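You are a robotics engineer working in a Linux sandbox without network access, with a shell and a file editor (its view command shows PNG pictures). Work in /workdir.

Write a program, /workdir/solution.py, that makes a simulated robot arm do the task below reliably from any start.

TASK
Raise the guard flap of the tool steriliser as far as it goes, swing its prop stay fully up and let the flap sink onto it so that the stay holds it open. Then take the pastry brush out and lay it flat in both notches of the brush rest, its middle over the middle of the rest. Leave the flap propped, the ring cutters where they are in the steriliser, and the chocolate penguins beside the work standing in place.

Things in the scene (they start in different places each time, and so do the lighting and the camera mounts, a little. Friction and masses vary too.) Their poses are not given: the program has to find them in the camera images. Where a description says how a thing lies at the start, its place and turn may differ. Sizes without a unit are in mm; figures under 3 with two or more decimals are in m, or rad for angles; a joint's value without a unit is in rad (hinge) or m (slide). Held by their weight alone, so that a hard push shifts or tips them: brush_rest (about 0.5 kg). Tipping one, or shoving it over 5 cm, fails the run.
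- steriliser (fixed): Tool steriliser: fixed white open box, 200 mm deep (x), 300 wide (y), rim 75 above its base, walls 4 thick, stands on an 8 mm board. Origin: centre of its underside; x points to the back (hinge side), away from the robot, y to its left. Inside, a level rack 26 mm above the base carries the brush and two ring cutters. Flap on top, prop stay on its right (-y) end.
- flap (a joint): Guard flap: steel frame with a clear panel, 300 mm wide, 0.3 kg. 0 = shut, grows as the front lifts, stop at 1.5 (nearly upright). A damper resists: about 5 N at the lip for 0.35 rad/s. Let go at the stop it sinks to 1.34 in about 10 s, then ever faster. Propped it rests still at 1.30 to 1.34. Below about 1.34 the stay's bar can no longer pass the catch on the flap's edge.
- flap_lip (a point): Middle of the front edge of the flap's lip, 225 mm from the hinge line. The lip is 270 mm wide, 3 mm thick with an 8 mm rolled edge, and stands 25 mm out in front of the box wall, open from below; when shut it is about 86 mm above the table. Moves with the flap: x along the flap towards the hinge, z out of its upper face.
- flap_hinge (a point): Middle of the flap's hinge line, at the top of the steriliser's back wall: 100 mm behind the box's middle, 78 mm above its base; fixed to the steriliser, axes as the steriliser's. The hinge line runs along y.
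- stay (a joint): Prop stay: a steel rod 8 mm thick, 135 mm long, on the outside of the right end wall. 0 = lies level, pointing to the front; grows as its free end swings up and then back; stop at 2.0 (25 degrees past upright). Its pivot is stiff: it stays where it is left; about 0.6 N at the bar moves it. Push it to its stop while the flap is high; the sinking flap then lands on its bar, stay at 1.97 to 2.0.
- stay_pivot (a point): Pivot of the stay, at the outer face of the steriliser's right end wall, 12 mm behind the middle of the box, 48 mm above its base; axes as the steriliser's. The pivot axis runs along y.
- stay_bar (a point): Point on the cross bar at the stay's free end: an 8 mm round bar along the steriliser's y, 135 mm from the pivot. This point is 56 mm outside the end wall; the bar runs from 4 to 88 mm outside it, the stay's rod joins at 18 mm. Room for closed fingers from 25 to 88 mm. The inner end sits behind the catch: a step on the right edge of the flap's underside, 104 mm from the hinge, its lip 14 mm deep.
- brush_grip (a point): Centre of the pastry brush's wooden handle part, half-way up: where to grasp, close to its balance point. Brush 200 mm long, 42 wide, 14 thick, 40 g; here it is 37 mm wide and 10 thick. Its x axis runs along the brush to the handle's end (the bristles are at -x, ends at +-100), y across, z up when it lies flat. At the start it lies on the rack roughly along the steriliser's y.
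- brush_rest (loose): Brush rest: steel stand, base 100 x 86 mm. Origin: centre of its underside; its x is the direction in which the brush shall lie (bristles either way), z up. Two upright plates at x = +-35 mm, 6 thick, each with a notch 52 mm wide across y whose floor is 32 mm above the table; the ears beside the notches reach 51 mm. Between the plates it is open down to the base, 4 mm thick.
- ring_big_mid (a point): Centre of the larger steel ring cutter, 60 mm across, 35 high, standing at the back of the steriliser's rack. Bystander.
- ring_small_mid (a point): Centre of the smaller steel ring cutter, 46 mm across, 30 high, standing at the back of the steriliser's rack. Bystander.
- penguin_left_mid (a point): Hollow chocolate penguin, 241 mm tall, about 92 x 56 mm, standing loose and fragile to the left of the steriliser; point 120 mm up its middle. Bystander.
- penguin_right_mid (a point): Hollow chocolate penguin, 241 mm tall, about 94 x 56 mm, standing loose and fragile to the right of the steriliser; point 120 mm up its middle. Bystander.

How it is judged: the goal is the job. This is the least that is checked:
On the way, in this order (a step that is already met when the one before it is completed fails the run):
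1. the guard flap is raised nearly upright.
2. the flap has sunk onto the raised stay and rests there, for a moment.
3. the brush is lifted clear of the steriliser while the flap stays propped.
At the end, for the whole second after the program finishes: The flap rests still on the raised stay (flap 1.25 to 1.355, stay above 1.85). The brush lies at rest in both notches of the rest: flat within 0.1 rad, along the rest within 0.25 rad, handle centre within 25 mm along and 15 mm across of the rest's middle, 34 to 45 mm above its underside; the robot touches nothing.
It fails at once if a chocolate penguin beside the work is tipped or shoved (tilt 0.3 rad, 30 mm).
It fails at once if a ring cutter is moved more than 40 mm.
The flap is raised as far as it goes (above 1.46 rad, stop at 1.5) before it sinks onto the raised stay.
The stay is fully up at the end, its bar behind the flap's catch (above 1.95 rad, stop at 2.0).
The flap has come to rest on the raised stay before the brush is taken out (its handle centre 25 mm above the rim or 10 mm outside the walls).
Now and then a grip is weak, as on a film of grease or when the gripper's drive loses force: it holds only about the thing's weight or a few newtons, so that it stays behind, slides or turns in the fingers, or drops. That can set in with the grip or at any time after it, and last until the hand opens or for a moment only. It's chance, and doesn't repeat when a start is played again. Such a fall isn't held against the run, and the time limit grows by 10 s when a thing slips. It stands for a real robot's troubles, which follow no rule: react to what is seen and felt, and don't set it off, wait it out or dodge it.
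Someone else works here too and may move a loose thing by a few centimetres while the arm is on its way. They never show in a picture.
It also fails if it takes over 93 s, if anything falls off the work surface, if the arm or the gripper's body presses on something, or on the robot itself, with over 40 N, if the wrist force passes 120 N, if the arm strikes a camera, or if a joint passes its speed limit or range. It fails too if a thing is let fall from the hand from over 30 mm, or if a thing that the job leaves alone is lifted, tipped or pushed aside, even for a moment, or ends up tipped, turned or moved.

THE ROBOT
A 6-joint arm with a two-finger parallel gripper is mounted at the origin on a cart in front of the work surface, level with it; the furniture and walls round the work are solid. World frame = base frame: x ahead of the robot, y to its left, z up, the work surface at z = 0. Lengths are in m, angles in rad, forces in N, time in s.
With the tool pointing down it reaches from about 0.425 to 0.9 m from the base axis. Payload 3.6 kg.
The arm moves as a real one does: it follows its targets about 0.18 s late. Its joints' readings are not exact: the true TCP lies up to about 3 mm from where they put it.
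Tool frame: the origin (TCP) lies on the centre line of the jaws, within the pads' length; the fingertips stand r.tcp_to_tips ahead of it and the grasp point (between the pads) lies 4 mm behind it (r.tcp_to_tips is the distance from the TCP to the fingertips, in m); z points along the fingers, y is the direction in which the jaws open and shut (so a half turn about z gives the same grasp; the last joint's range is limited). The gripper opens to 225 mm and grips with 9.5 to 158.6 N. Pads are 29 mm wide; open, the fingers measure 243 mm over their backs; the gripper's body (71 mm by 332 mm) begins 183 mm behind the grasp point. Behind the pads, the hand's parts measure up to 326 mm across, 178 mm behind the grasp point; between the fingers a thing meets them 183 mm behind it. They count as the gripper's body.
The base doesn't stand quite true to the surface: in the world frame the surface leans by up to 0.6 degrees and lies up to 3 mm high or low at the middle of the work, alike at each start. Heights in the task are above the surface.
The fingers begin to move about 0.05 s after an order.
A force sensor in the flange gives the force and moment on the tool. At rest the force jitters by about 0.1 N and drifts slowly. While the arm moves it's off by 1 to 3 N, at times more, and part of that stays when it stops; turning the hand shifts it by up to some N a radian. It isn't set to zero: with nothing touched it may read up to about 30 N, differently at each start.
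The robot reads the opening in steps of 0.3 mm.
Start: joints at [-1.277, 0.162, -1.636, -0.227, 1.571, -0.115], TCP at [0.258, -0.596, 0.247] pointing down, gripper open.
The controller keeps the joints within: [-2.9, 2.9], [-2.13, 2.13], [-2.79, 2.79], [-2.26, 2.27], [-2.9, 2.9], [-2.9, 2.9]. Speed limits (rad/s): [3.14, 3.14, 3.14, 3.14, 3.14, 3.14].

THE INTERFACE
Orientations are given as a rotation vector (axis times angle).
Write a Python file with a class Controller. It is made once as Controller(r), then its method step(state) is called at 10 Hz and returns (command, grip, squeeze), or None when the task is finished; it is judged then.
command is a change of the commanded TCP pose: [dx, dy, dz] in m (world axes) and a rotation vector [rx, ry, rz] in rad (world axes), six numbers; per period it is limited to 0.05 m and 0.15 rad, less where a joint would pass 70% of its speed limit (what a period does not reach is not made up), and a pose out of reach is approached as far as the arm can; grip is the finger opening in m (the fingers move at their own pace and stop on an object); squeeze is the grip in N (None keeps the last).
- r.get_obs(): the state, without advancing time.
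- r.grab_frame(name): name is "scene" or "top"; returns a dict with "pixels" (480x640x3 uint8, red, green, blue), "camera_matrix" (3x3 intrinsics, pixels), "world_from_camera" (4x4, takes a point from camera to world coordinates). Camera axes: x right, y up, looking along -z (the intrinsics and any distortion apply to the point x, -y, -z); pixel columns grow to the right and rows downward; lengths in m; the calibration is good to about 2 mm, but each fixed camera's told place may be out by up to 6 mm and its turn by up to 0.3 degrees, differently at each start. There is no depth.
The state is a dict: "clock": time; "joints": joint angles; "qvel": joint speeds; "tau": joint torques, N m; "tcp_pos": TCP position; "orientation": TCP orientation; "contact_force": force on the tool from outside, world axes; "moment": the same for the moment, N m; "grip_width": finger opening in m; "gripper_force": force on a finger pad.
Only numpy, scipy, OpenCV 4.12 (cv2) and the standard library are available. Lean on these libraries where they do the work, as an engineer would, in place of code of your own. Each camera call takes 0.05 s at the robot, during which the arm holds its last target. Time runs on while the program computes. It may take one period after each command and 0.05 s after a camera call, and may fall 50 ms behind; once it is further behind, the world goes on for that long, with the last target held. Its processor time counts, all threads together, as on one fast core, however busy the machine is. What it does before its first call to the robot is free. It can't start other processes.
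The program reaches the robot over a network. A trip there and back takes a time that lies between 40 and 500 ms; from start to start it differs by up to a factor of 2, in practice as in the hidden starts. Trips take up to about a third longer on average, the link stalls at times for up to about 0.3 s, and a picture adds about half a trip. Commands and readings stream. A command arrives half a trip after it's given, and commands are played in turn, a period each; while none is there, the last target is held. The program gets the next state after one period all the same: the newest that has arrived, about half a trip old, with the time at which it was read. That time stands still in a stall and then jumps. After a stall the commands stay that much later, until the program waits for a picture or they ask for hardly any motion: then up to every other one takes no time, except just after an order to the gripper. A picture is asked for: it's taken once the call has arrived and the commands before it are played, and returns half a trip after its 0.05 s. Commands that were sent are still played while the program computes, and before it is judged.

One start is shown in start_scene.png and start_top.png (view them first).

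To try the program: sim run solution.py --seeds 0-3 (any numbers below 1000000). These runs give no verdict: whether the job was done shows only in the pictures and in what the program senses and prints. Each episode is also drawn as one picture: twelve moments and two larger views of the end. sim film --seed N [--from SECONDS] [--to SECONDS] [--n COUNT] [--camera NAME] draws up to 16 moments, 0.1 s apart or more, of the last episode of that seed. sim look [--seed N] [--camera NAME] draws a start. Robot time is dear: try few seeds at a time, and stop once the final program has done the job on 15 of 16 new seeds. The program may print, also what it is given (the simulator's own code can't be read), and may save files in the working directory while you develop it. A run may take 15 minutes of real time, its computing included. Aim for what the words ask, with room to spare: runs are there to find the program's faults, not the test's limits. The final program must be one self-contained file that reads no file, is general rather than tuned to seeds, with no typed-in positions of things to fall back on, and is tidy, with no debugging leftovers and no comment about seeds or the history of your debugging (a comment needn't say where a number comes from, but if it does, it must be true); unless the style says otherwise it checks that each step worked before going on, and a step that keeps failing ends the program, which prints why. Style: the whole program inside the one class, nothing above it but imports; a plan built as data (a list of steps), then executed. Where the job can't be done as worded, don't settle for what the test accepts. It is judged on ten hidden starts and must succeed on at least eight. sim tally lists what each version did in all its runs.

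View /workdir/start_scene.png

View /workdir/start_top.png

```bash
cd /workdir; ls -la; sim --help; nproc; python3 -c "import numpy, scipy, cv2; print(numpy.__version__, scipy.__version__, cv2.__version__)"
```

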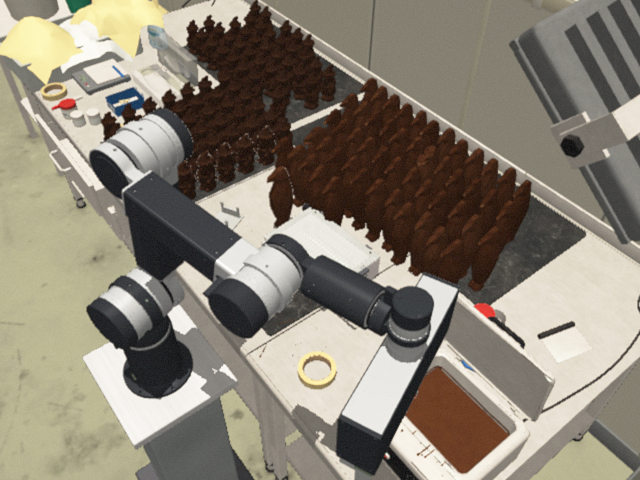

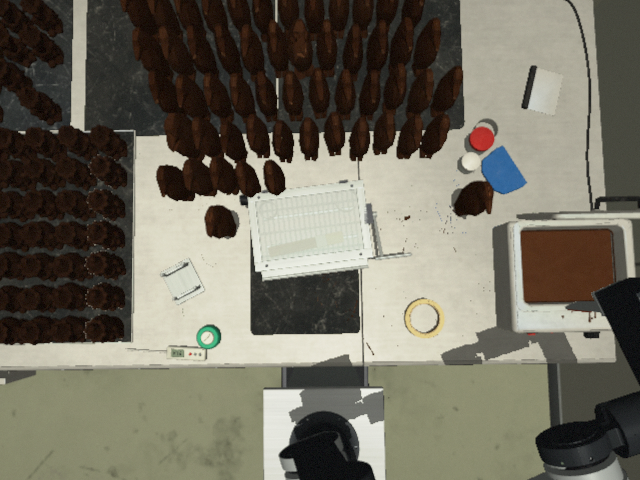

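```text
total 1012
drwxr-xr-x  3 agent agent   4096 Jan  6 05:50 .
drwxr-xr-x 23 root  root    4096 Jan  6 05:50 ..
drwxr-xr-x  2 agent agent   4096 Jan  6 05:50 pics
-rw-r--r--  1 agent agent 550246 Jan  1  1970 start_scene.png
-rw-r--r--  1 agent agent 467336 Jan  1  1970 start_top.png
usage: sim [-h] {run,look,film,tally} ...

positional arguments:
  {run,look,film,tally}

options:
  -h, --help            show this help message and exit
4
2.3.5 1.16.1 4.12.0
```

```bash
cd /workdir; sim run --help; sim look --help; sim film --help; sim tally; ls pics; python3 -c "
import cv2
a=cv2.imread('start_top.png');cv2.imwrite('/tmp/a.png',cv2.resize(a[150:350,140:440],None,fx=4,fy=4,interpolation=cv2.INTER_CUBIC))"
```

View /tmp/a.png

```text
usage: sim run [-h] [--seeds SEEDS] [--film] program

positional arguments:
  program

options:
  -h, --help     show this help message and exit
  --seeds SEEDS
  --film
usage: sim look [-h] [--seed SEED] [--camera CAMERA]

options:
  -h, --help       show this help message and exit
  --seed SEED
  --camera CAMERA
usage: sim film [-h] [--seed SEED] [--from START] [--to STOP] [--n N]
                [--camera CAMERA]

options:
  -h, --help       show this help message and exit
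  --seed SEED
  --from START
  --to STOP
  --n N
  --camera CAMERA
no runs yet
```

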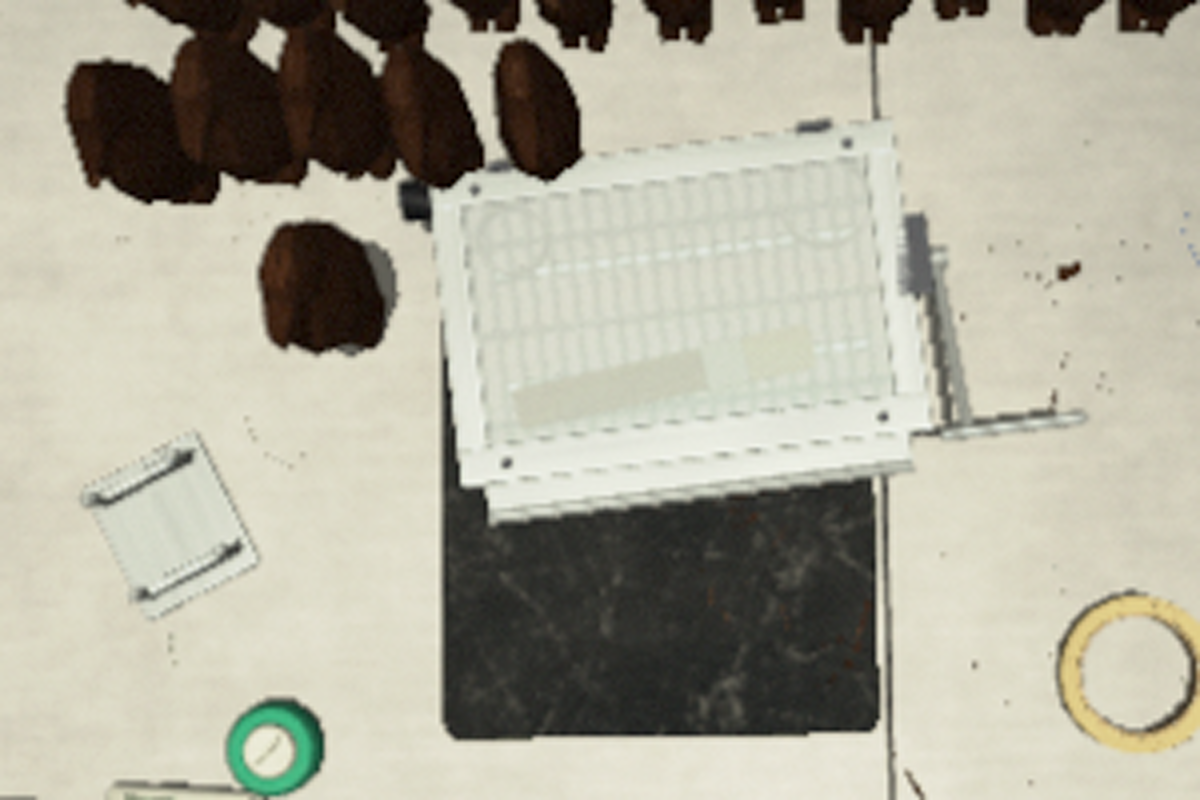

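```bash
cd /workdir; for s in 0 1 2 3 4 5; do sim look --seed $s --camera top; done; sim look --seed 0; sim look --seed 0 --camera foo; ls pics
```

```text
picture: /workdir/pics/look_1.png
picture: /workdir/pics/look_2.png
picture: /workdir/pics/look_3.png
picture: /workdir/pics/look_4.png
picture: /workdir/pics/look_5.png
picture: /workdir/pics/look_6.png
picture: /workdir/pics/look_7.png
look_1.png
look_2.png
look_3.png
look_4.png
look_5.png
look_6.png
look_7.png
refused: cameras: scene, top
```

```bash
cd /workdir; python3 -c "
import cv2,numpy as np
ims=[cv2.imread(f'pics/look_{i}.png') for i in range(1,8)]
print([i.shape for i in ims])
cv2.imwrite('/tmp/a.png',np.vstack([np.hstack(ims[0:2]),np.hstack(ims[2:4]),np.hstack(ims[4:6])]))"
```

View /tmp/a.png

View /workdir/pics/look_7.png

```text
[(480, 640, 3), (480, 640, 3), (480, 640, 3), (480, 640, 3), (480, 640, 3), (480, 640, 3), (480, 640, 3)]
```

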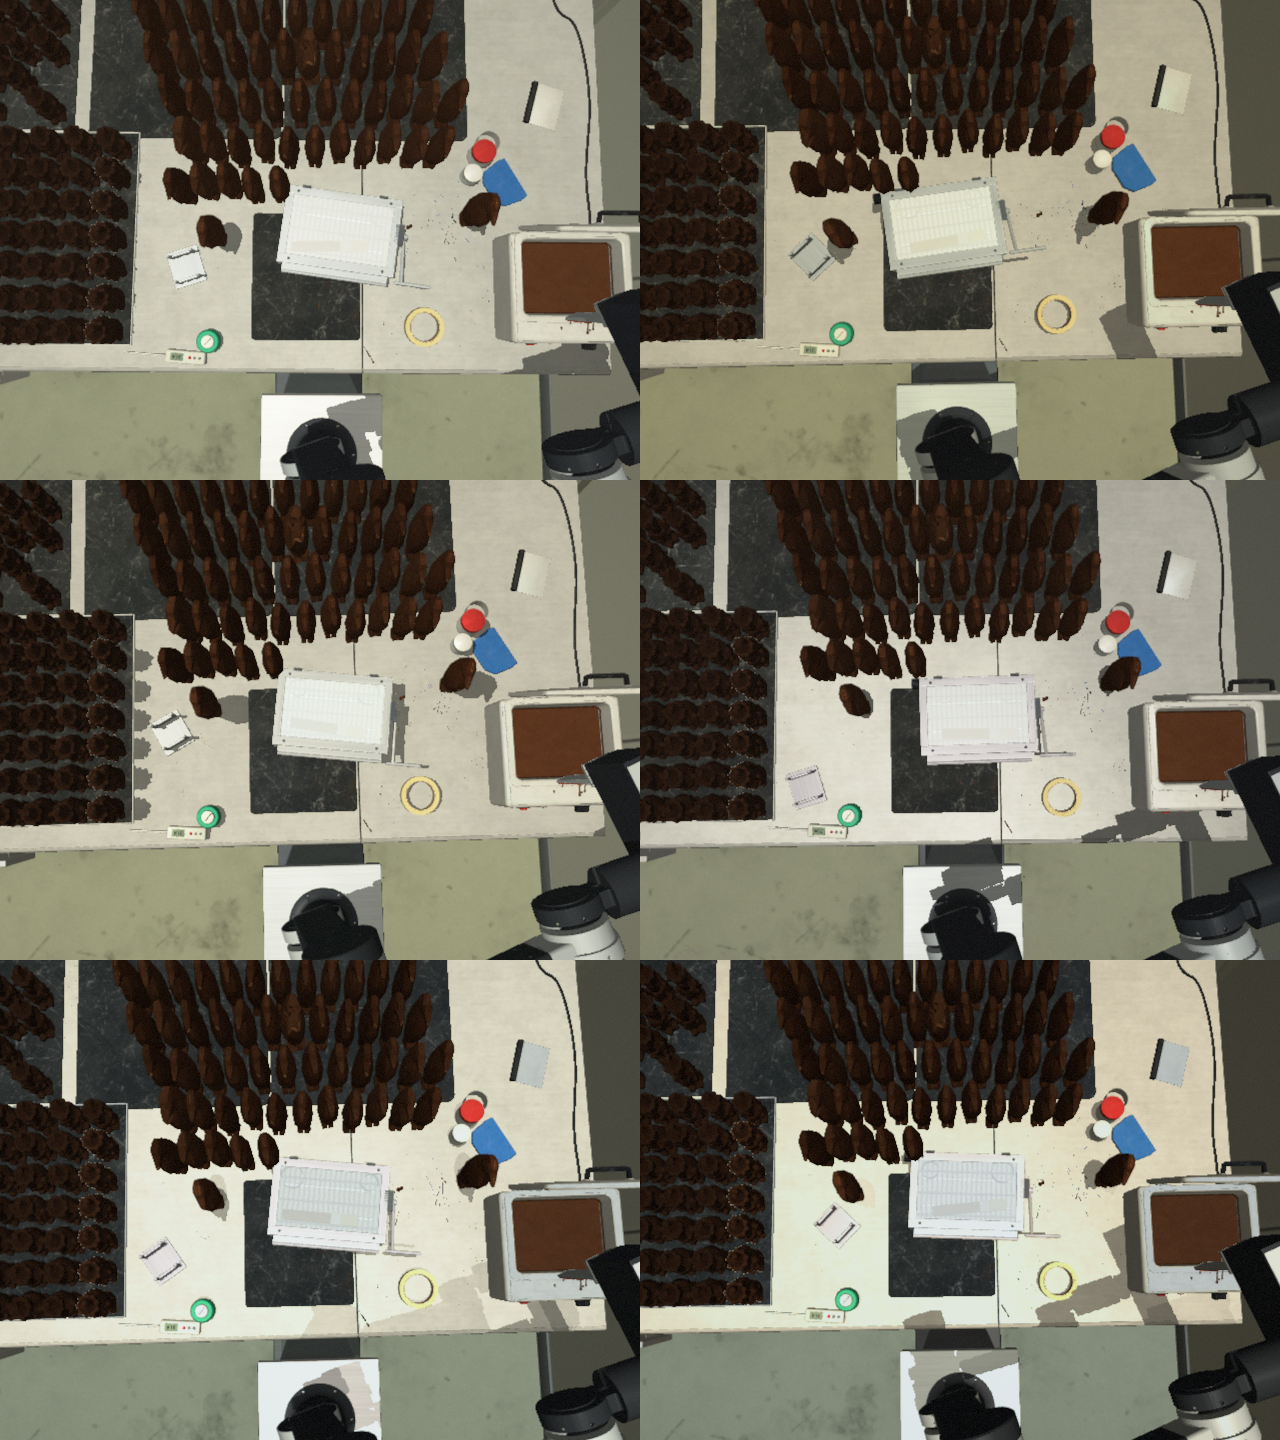

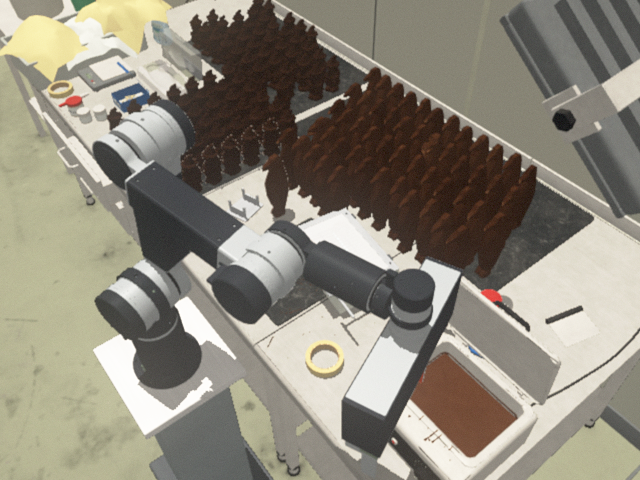

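```bash
mkdir -p /workdir/dev /workdir/data; cd /workdir; cat > dev/probe.py <<'E'
import numpy as np, pickle, time
from scipy.spatial.transform import Rotation as R
class Controller:
    def __init__(s,r):
        s.r=r; s.log=[]; s.fr=[]; s.g=s.run()
        print([a for a in dir(r) if not a.startswith('_')], r.tcp_to_tips)
    def step(s,st):
        s.st=st; s.log.append(st)
        try: return next(s.g)
        except StopIteration:
            pickle.dump((s.log,s.fr),open('data/probe.pkl','wb')); return None
    def snap(s):
        for _ in range(6): yield (np.zeros(6),s.w,20)
        s.fr.append((s.r.grab_frame('top'),s.r.grab_frame('scene'),s.r.get_obs()))
        print(s.st['clock'],s.st['tcp_pos'],s.p,s.st['joints'],s.st['contact_force'])
    def go(s,p,Rr,T):
        n=int(T*10); p=np.array(p); dp=p-s.p; dr=(Rr*s.R.inv()).as_rotvec()
        u=(1-np.cos(np.linspace(0,np.pi,n+1)))/2
        for d in np.diff(u): yield (np.r_[dp*d,dr*d],s.w,20)
        s.p=p; s.R=Rr
    def run(s):
        print(s.st)
        s.p=np.array(s.st['tcp_pos']); s.R=R.from_rotvec(s.st['orientation']); s.w=0.225
        print(s.R.as_matrix())
        R0=s.R
        yield from s.snap()
        yield from s.go(s.p+[0,0,0.12],R0,1.5)
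        s.w=0.0
        D=R.from_matrix([[-1,0,0],[0,1,0],[0,0,-1]])
        if (D*R0.inv()).magnitude()>np.pi/2: D=D*R.from_rotvec([0,0,np.pi])
        print(D.as_matrix())
        yield from s.go([0.52,-0.2,0.37],D,3)
        yield from s.snap()
        yield from s.go([0.55,0.0,0.3],R.from_rotvec([0,-0.4,0])*D,2)
        yield from s.snap()
        yield from s.go([0.55,0.0,0.3],R.from_rotvec([0.6,0,0])*D,2.5)
        yield from s.snap()
        s.w=0.06
        yield from s.go([0.5,0.2,0.33],R.from_rotvec([0,0,0.8])*R.from_rotvec([-0.4,0,0])*D,3)
        yield from s.snap()
E
sim run dev/probe.py --seeds 0
```

```text
seed 0: ran (17.43 s)
  peaks (forces smoothed over 0.04 s; joint_speed as a share of its limit): {'wrist_N': 1.97, 'joint_speed': 0.22}
  printed:
    ['Unreachable', 'get_obs', 'grab_frame', 'tcp_to_tips'] 0.008
    {'clock': 0.0, 'joints': array([-1.27731967,  0.16182983, -1.63625269, -0.22641626,  1.57080083,
           -0.11535624]), 'qvel': array([ 0.00088158, -0.00047634, -0.00187254, -0.00138546, -0.00168425,
           -0.00010792]), 'tau': array([-1.67480314e-01, -5.07764189e+01,  4.59660455e+01, -1.10873712e+01,
           -8.29202253e-03,  2.57036655e-03]), 'tcp_pos': array([ 0.2583067 , -0.59620312,  0.24606338]), 'orientation': array([-2.62566399e+00,  1.72393869e+00,  1.04364567e-03]), 'contact_force': array([  6.84553913,  13.23291419, -22.16996511]), 'moment': array([ 0.42774693, -0.0214824 ,  0.12079952]), 'gripper_force': 0.0, 'grip_width': 0.224924}
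    [[ 3.97538569e-01 -9.17585432e-01 -2.47345226e-04]
     [-9.17585059e-01 -3.97538632e-01  8.34046775e-04]
     [-8.63638453e-04 -1.04605478e-04 -9.99999622e-01]]
    0.5833 [ 0.25830709 -0.5961757   0.24602307] [ 0.2583067  -0.59620312  0.24606338] [-1.2772913   0.16184746 -1.63630197 -0.226414    1.57077445 -0.11529389] [  6.76296017  13.25898852 -22.11360392]
    [[ 1.0000000e+00  1.2246468e-16  0.0000000e+00]
     [ 1.2246468e-16 -1.0000000e+00  0.0000000e+00]
     [ 0.0000000e+00  0.0000000e+00 -1.0000000e+00]]
    5.9167 [ 0.51997444 -0.20044461  0.37045641] [ 0.52 -0.2   0.37] [-0.50253738 -0.07220508 -1.52122842  0.12092991  1.57077997 -0.50237508] [ -1.28233763   9.5823723  -22.10648588]
    8.7417 [ 5.50131541e-01 -1.73105289e-04  3.00512475e-01] [0.55 0.   0.3 ] [-0.18785172 -0.35306139 -2.29590878 -0.76662883  1.64399974 -0.17341375] [ -0.61281053   9.4416346  -24.17720952]
    12.0667 [ 5.50079627e-01 -2.60309468e-04  3.00544505e-01] [0.55 0.   0.3 ] [-0.49933674  0.02884799 -1.60104545  0.25632745  2.08982056 -0.58341068] [ -1.05672648   9.50215205 -19.29620428]
    15.8917 [0.50011216 0.19967476 0.33048316] [0.5  0.2  0.33] [ 0.50388169 -0.20918301 -1.92386012 -0.26759541  1.18928743 -0.32012271] [ -1.78520498   2.93528067 -23.71088671]
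seed 0 drawn, picture: /workdir/pics/film_1_0.png
1 run
```

```bash
cd /workdir; python3 -c "
import pickle,cv2,numpy as np
np.set_printoptions(precision=4,suppress=True)
log,fr=pickle.load(open('data/probe.pkl','rb'))
for k in (0,1): print({a:b for a,b in fr[0][k].items() if a!='pixels'})
print([round(l['clock'],3) for l in log][:40])
cv2.imwrite('/tmp/a.png',np.vstack([np.hstack([f[0]['pixels'],f[1]['pixels']]) for f in fr[1:]])[...,::-1])"
```

View /tmp/a.png

View /workdir/pics/film_1_0.png

```text
{'camera_matrix': array([[520.3023,   0.    , 314.8206],
       [  0.    , 520.3023, 242.8479],
       [  0.    ,   0.    ,   1.    ]]), 'world_from_camera': array([[ 0.0027,  0.9947, -0.103 ,  0.411 ],
       [-1.    ,  0.0024, -0.0023,  0.0172],
       [-0.0021,  0.103 ,  0.9947,  1.4106],
       [ 0.    ,  0.    ,  0.    ,  1.    ]])}
{'camera_matrix': array([[596.5765,   0.    , 319.8212],
       [  0.    , 596.5765, 247.9907],
       [  0.    ,   0.    ,   1.    ]]), 'world_from_camera': array([[ 0.7882,  0.4644, -0.4039, -0.1916],
       [-0.6149,  0.5679, -0.5471, -0.9693],
       [-0.0247,  0.6796,  0.7332,  1.3913],
       [ 0.    ,  0.    ,  0.    ,  1.    ]])}
[0.0, 0.083, 0.183, 0.283, 0.383, 0.483, 0.583, 0.917, 1.017, 1.117, 1.217, 1.317, 1.417, 1.517, 1.617, 1.717, 1.817, 1.917, 2.017, 2.117, 2.217, 2.317, 2.417, 2.517, 2.617, 2.717, 2.817, 2.917, 3.017, 3.117, 3.217, 3.317, 3.417, 3.517, 3.617, 3.717, 3.817, 3.917, 4.017, 4.117]
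```

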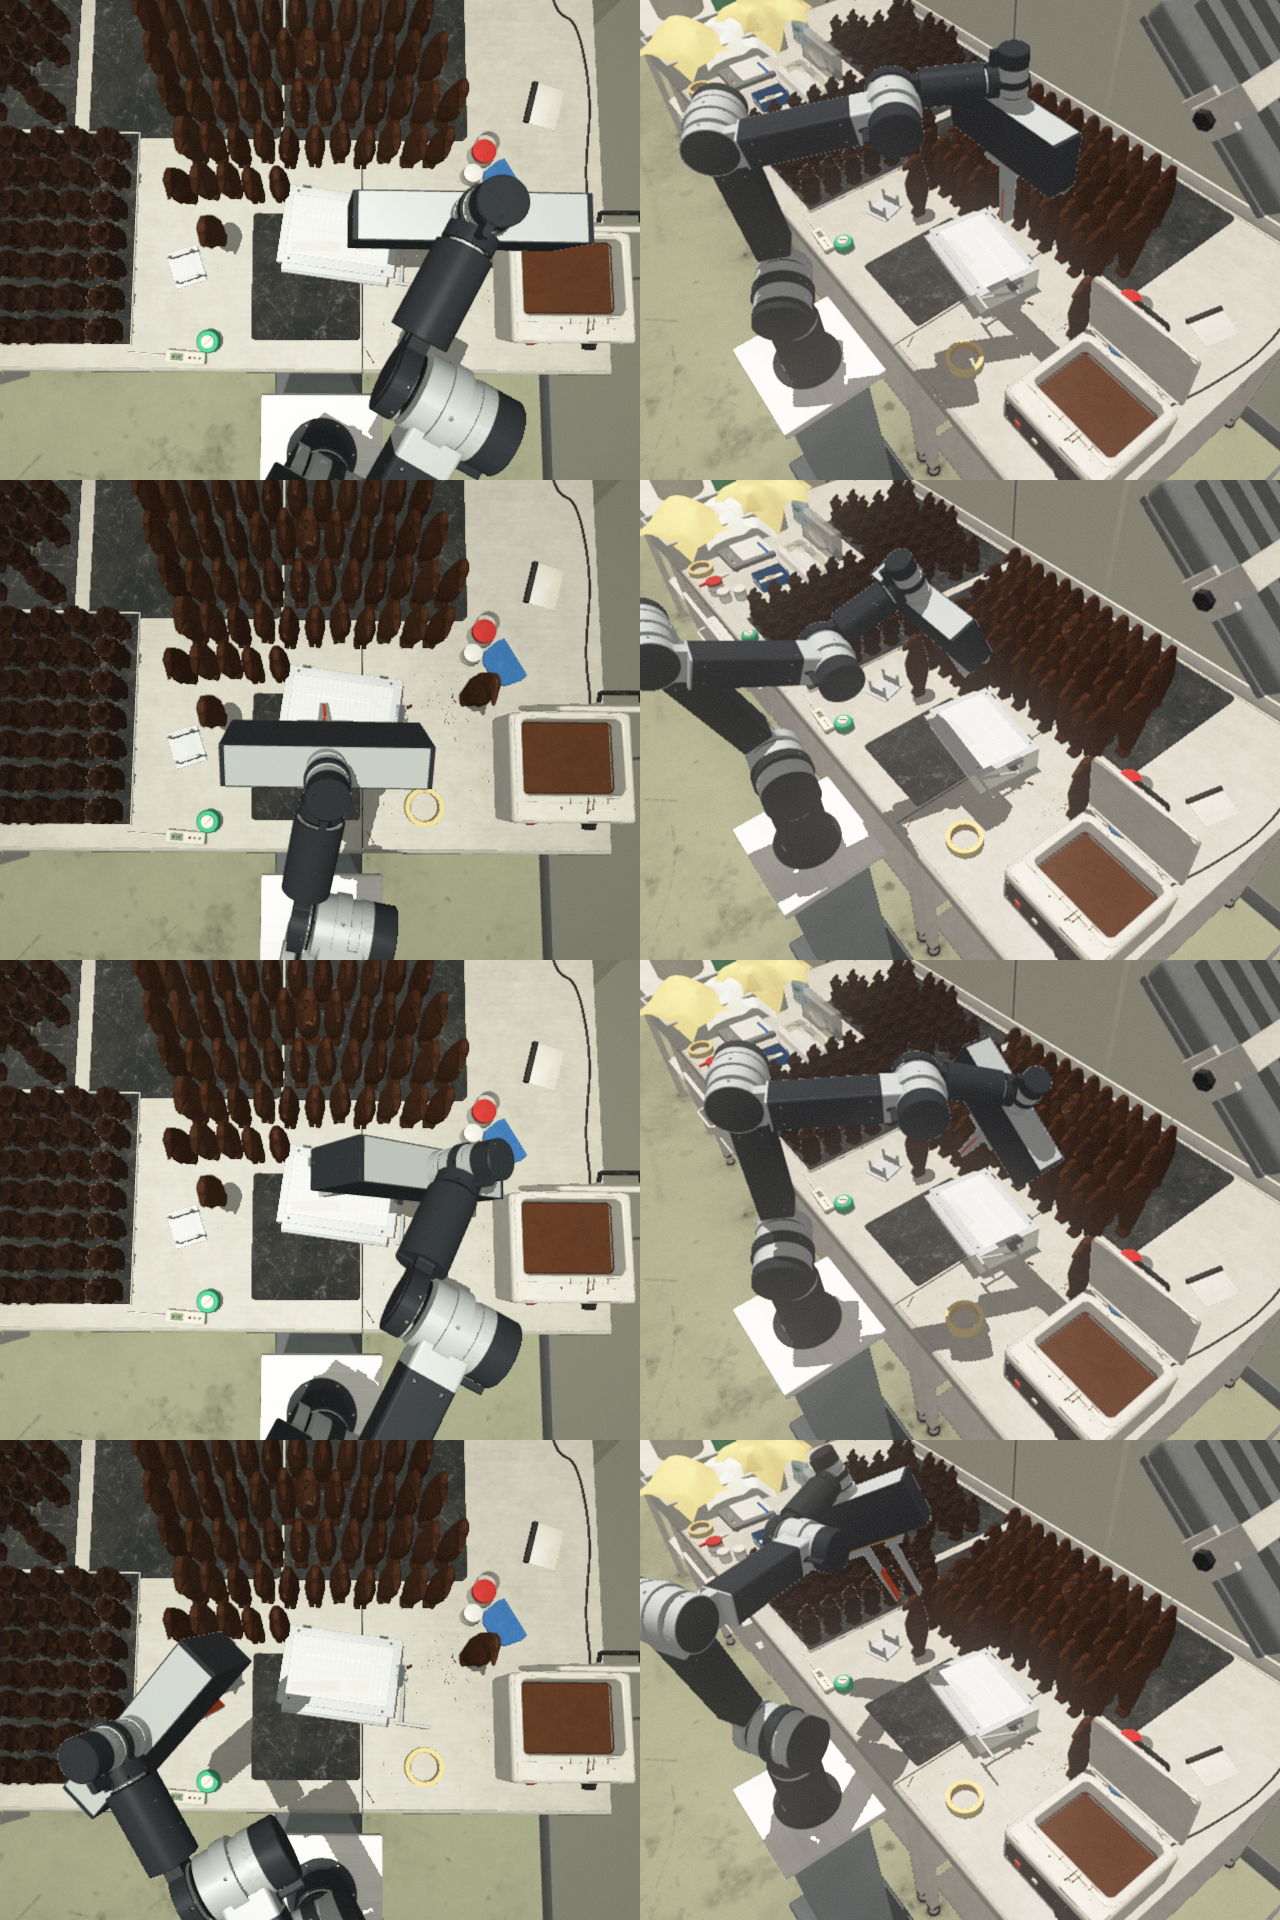

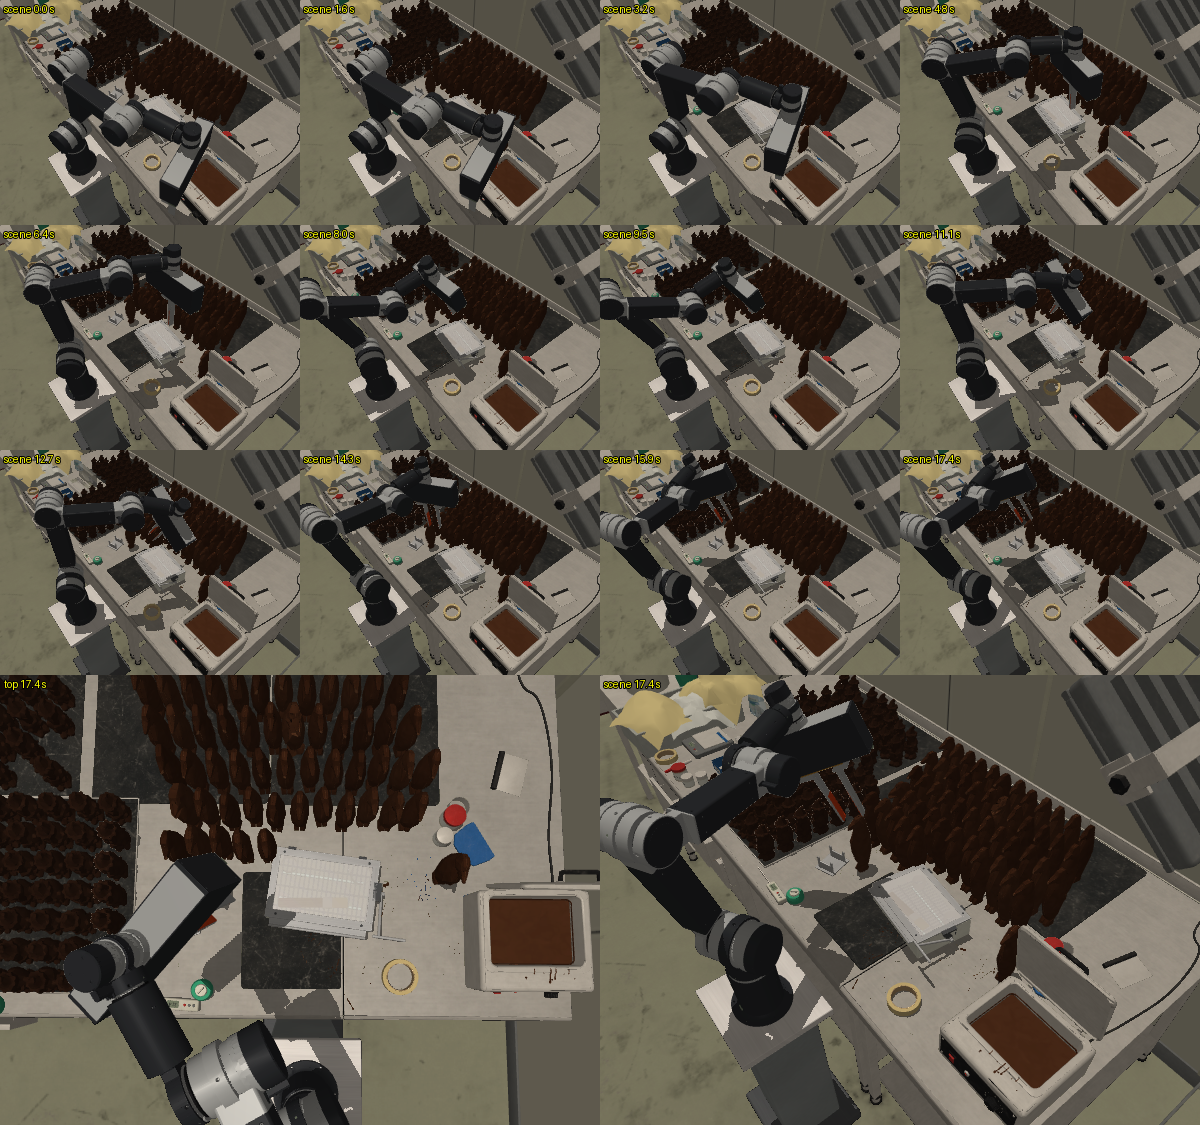

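```bash
cd /workdir; cat > dev/fitk.py <<'E'
import pickle,numpy as np
from scipy.spatial.transform import Rotation as R
from scipy.optimize import least_squares
np.set_printoptions(precision=4,suppress=True)
log,fr=pickle.load(open('data/probe.pkl','rb'))
Q=np.array([l['joints'] for l in log]);P=np.array([l['tcp_pos'] for l in log]);O=R.from_rotvec([l['orientation'] for l in log])
import itertools
def frames(q,s):
    R1=R.from_euler('z',q[:,0]);R2=R1*R.from_euler('y',s[0]*q[:,1]);R3=R2*R.from_euler('y',s[1]*q[:,2]);R4=R3*R.from_euler('y',s[2]*q[:,3])
    R5=R4*R.from_euler('z',s[3]*q[:,4]);R6=R5*R.from_euler('y',s[4]*q[:,5])
    return R1,R2,R3,R4,R5,R6
for s in itertools.product([1,-1],repeat=5):
    F=frames(Q,s);E=F[5].inv()*O;m=E.mean();e=(E*m.inv()).magnitude().max()
    if e<0.05:
        print(s,e,m.as_matrix())
        M=[f.as_matrix() for f in F]
        A=np.stack([np.tile([0,0,1.],(len(Q),1)),M[0][:,:,0],M[0][:,:,1],M[1][:,:,2],M[1][:,:,0],M[2][:,:,2],M[2][:,:,0],M[3][:,:,2],M[3][:,:,0],M[4][:,:,1],M[4][:,:,0]],-1).reshape(-1,11)
        x=np.linalg.lstsq(A,P.ravel(),rcond=None)[0];print(x,np.abs(A@x-P.ravel()).max())
E
python3 dev/fitk.py; python3 -c "
import pickle,cv2,numpy as np
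log,fr=pickle.load(open('data/probe.pkl','rb'))
z=lambda a,x,y:cv2.resize(a[y-60:y+60,x-80:x+80],None,fx=4,fy=4,interpolation=cv2.INTER_CUBIC)
cv2.imwrite('/tmp/a.png',np.vstack([np.hstack([z(fr[1][1]['pixels'],365,180),z(fr[4][1]['pixels'],260,160)]),np.hstack([z(fr[2][0]['pixels'],325,230),z(fr[4][1]['pixels'],345,275)])])[...,::-1])"
```

View /tmp/a.png

```text
(1, -1, 1, 1, -1) 9.255558542105616e-16 [[-0. -1. -0.]
 [-0.  0. -1.]
 [ 1. -0. -0.]]
[ 0.2799  0.      0.0748  0.4294  0.      0.3445  0.      0.2409 -0.
 -0.3798  0.    ] 2.9745086602139814e-15
```

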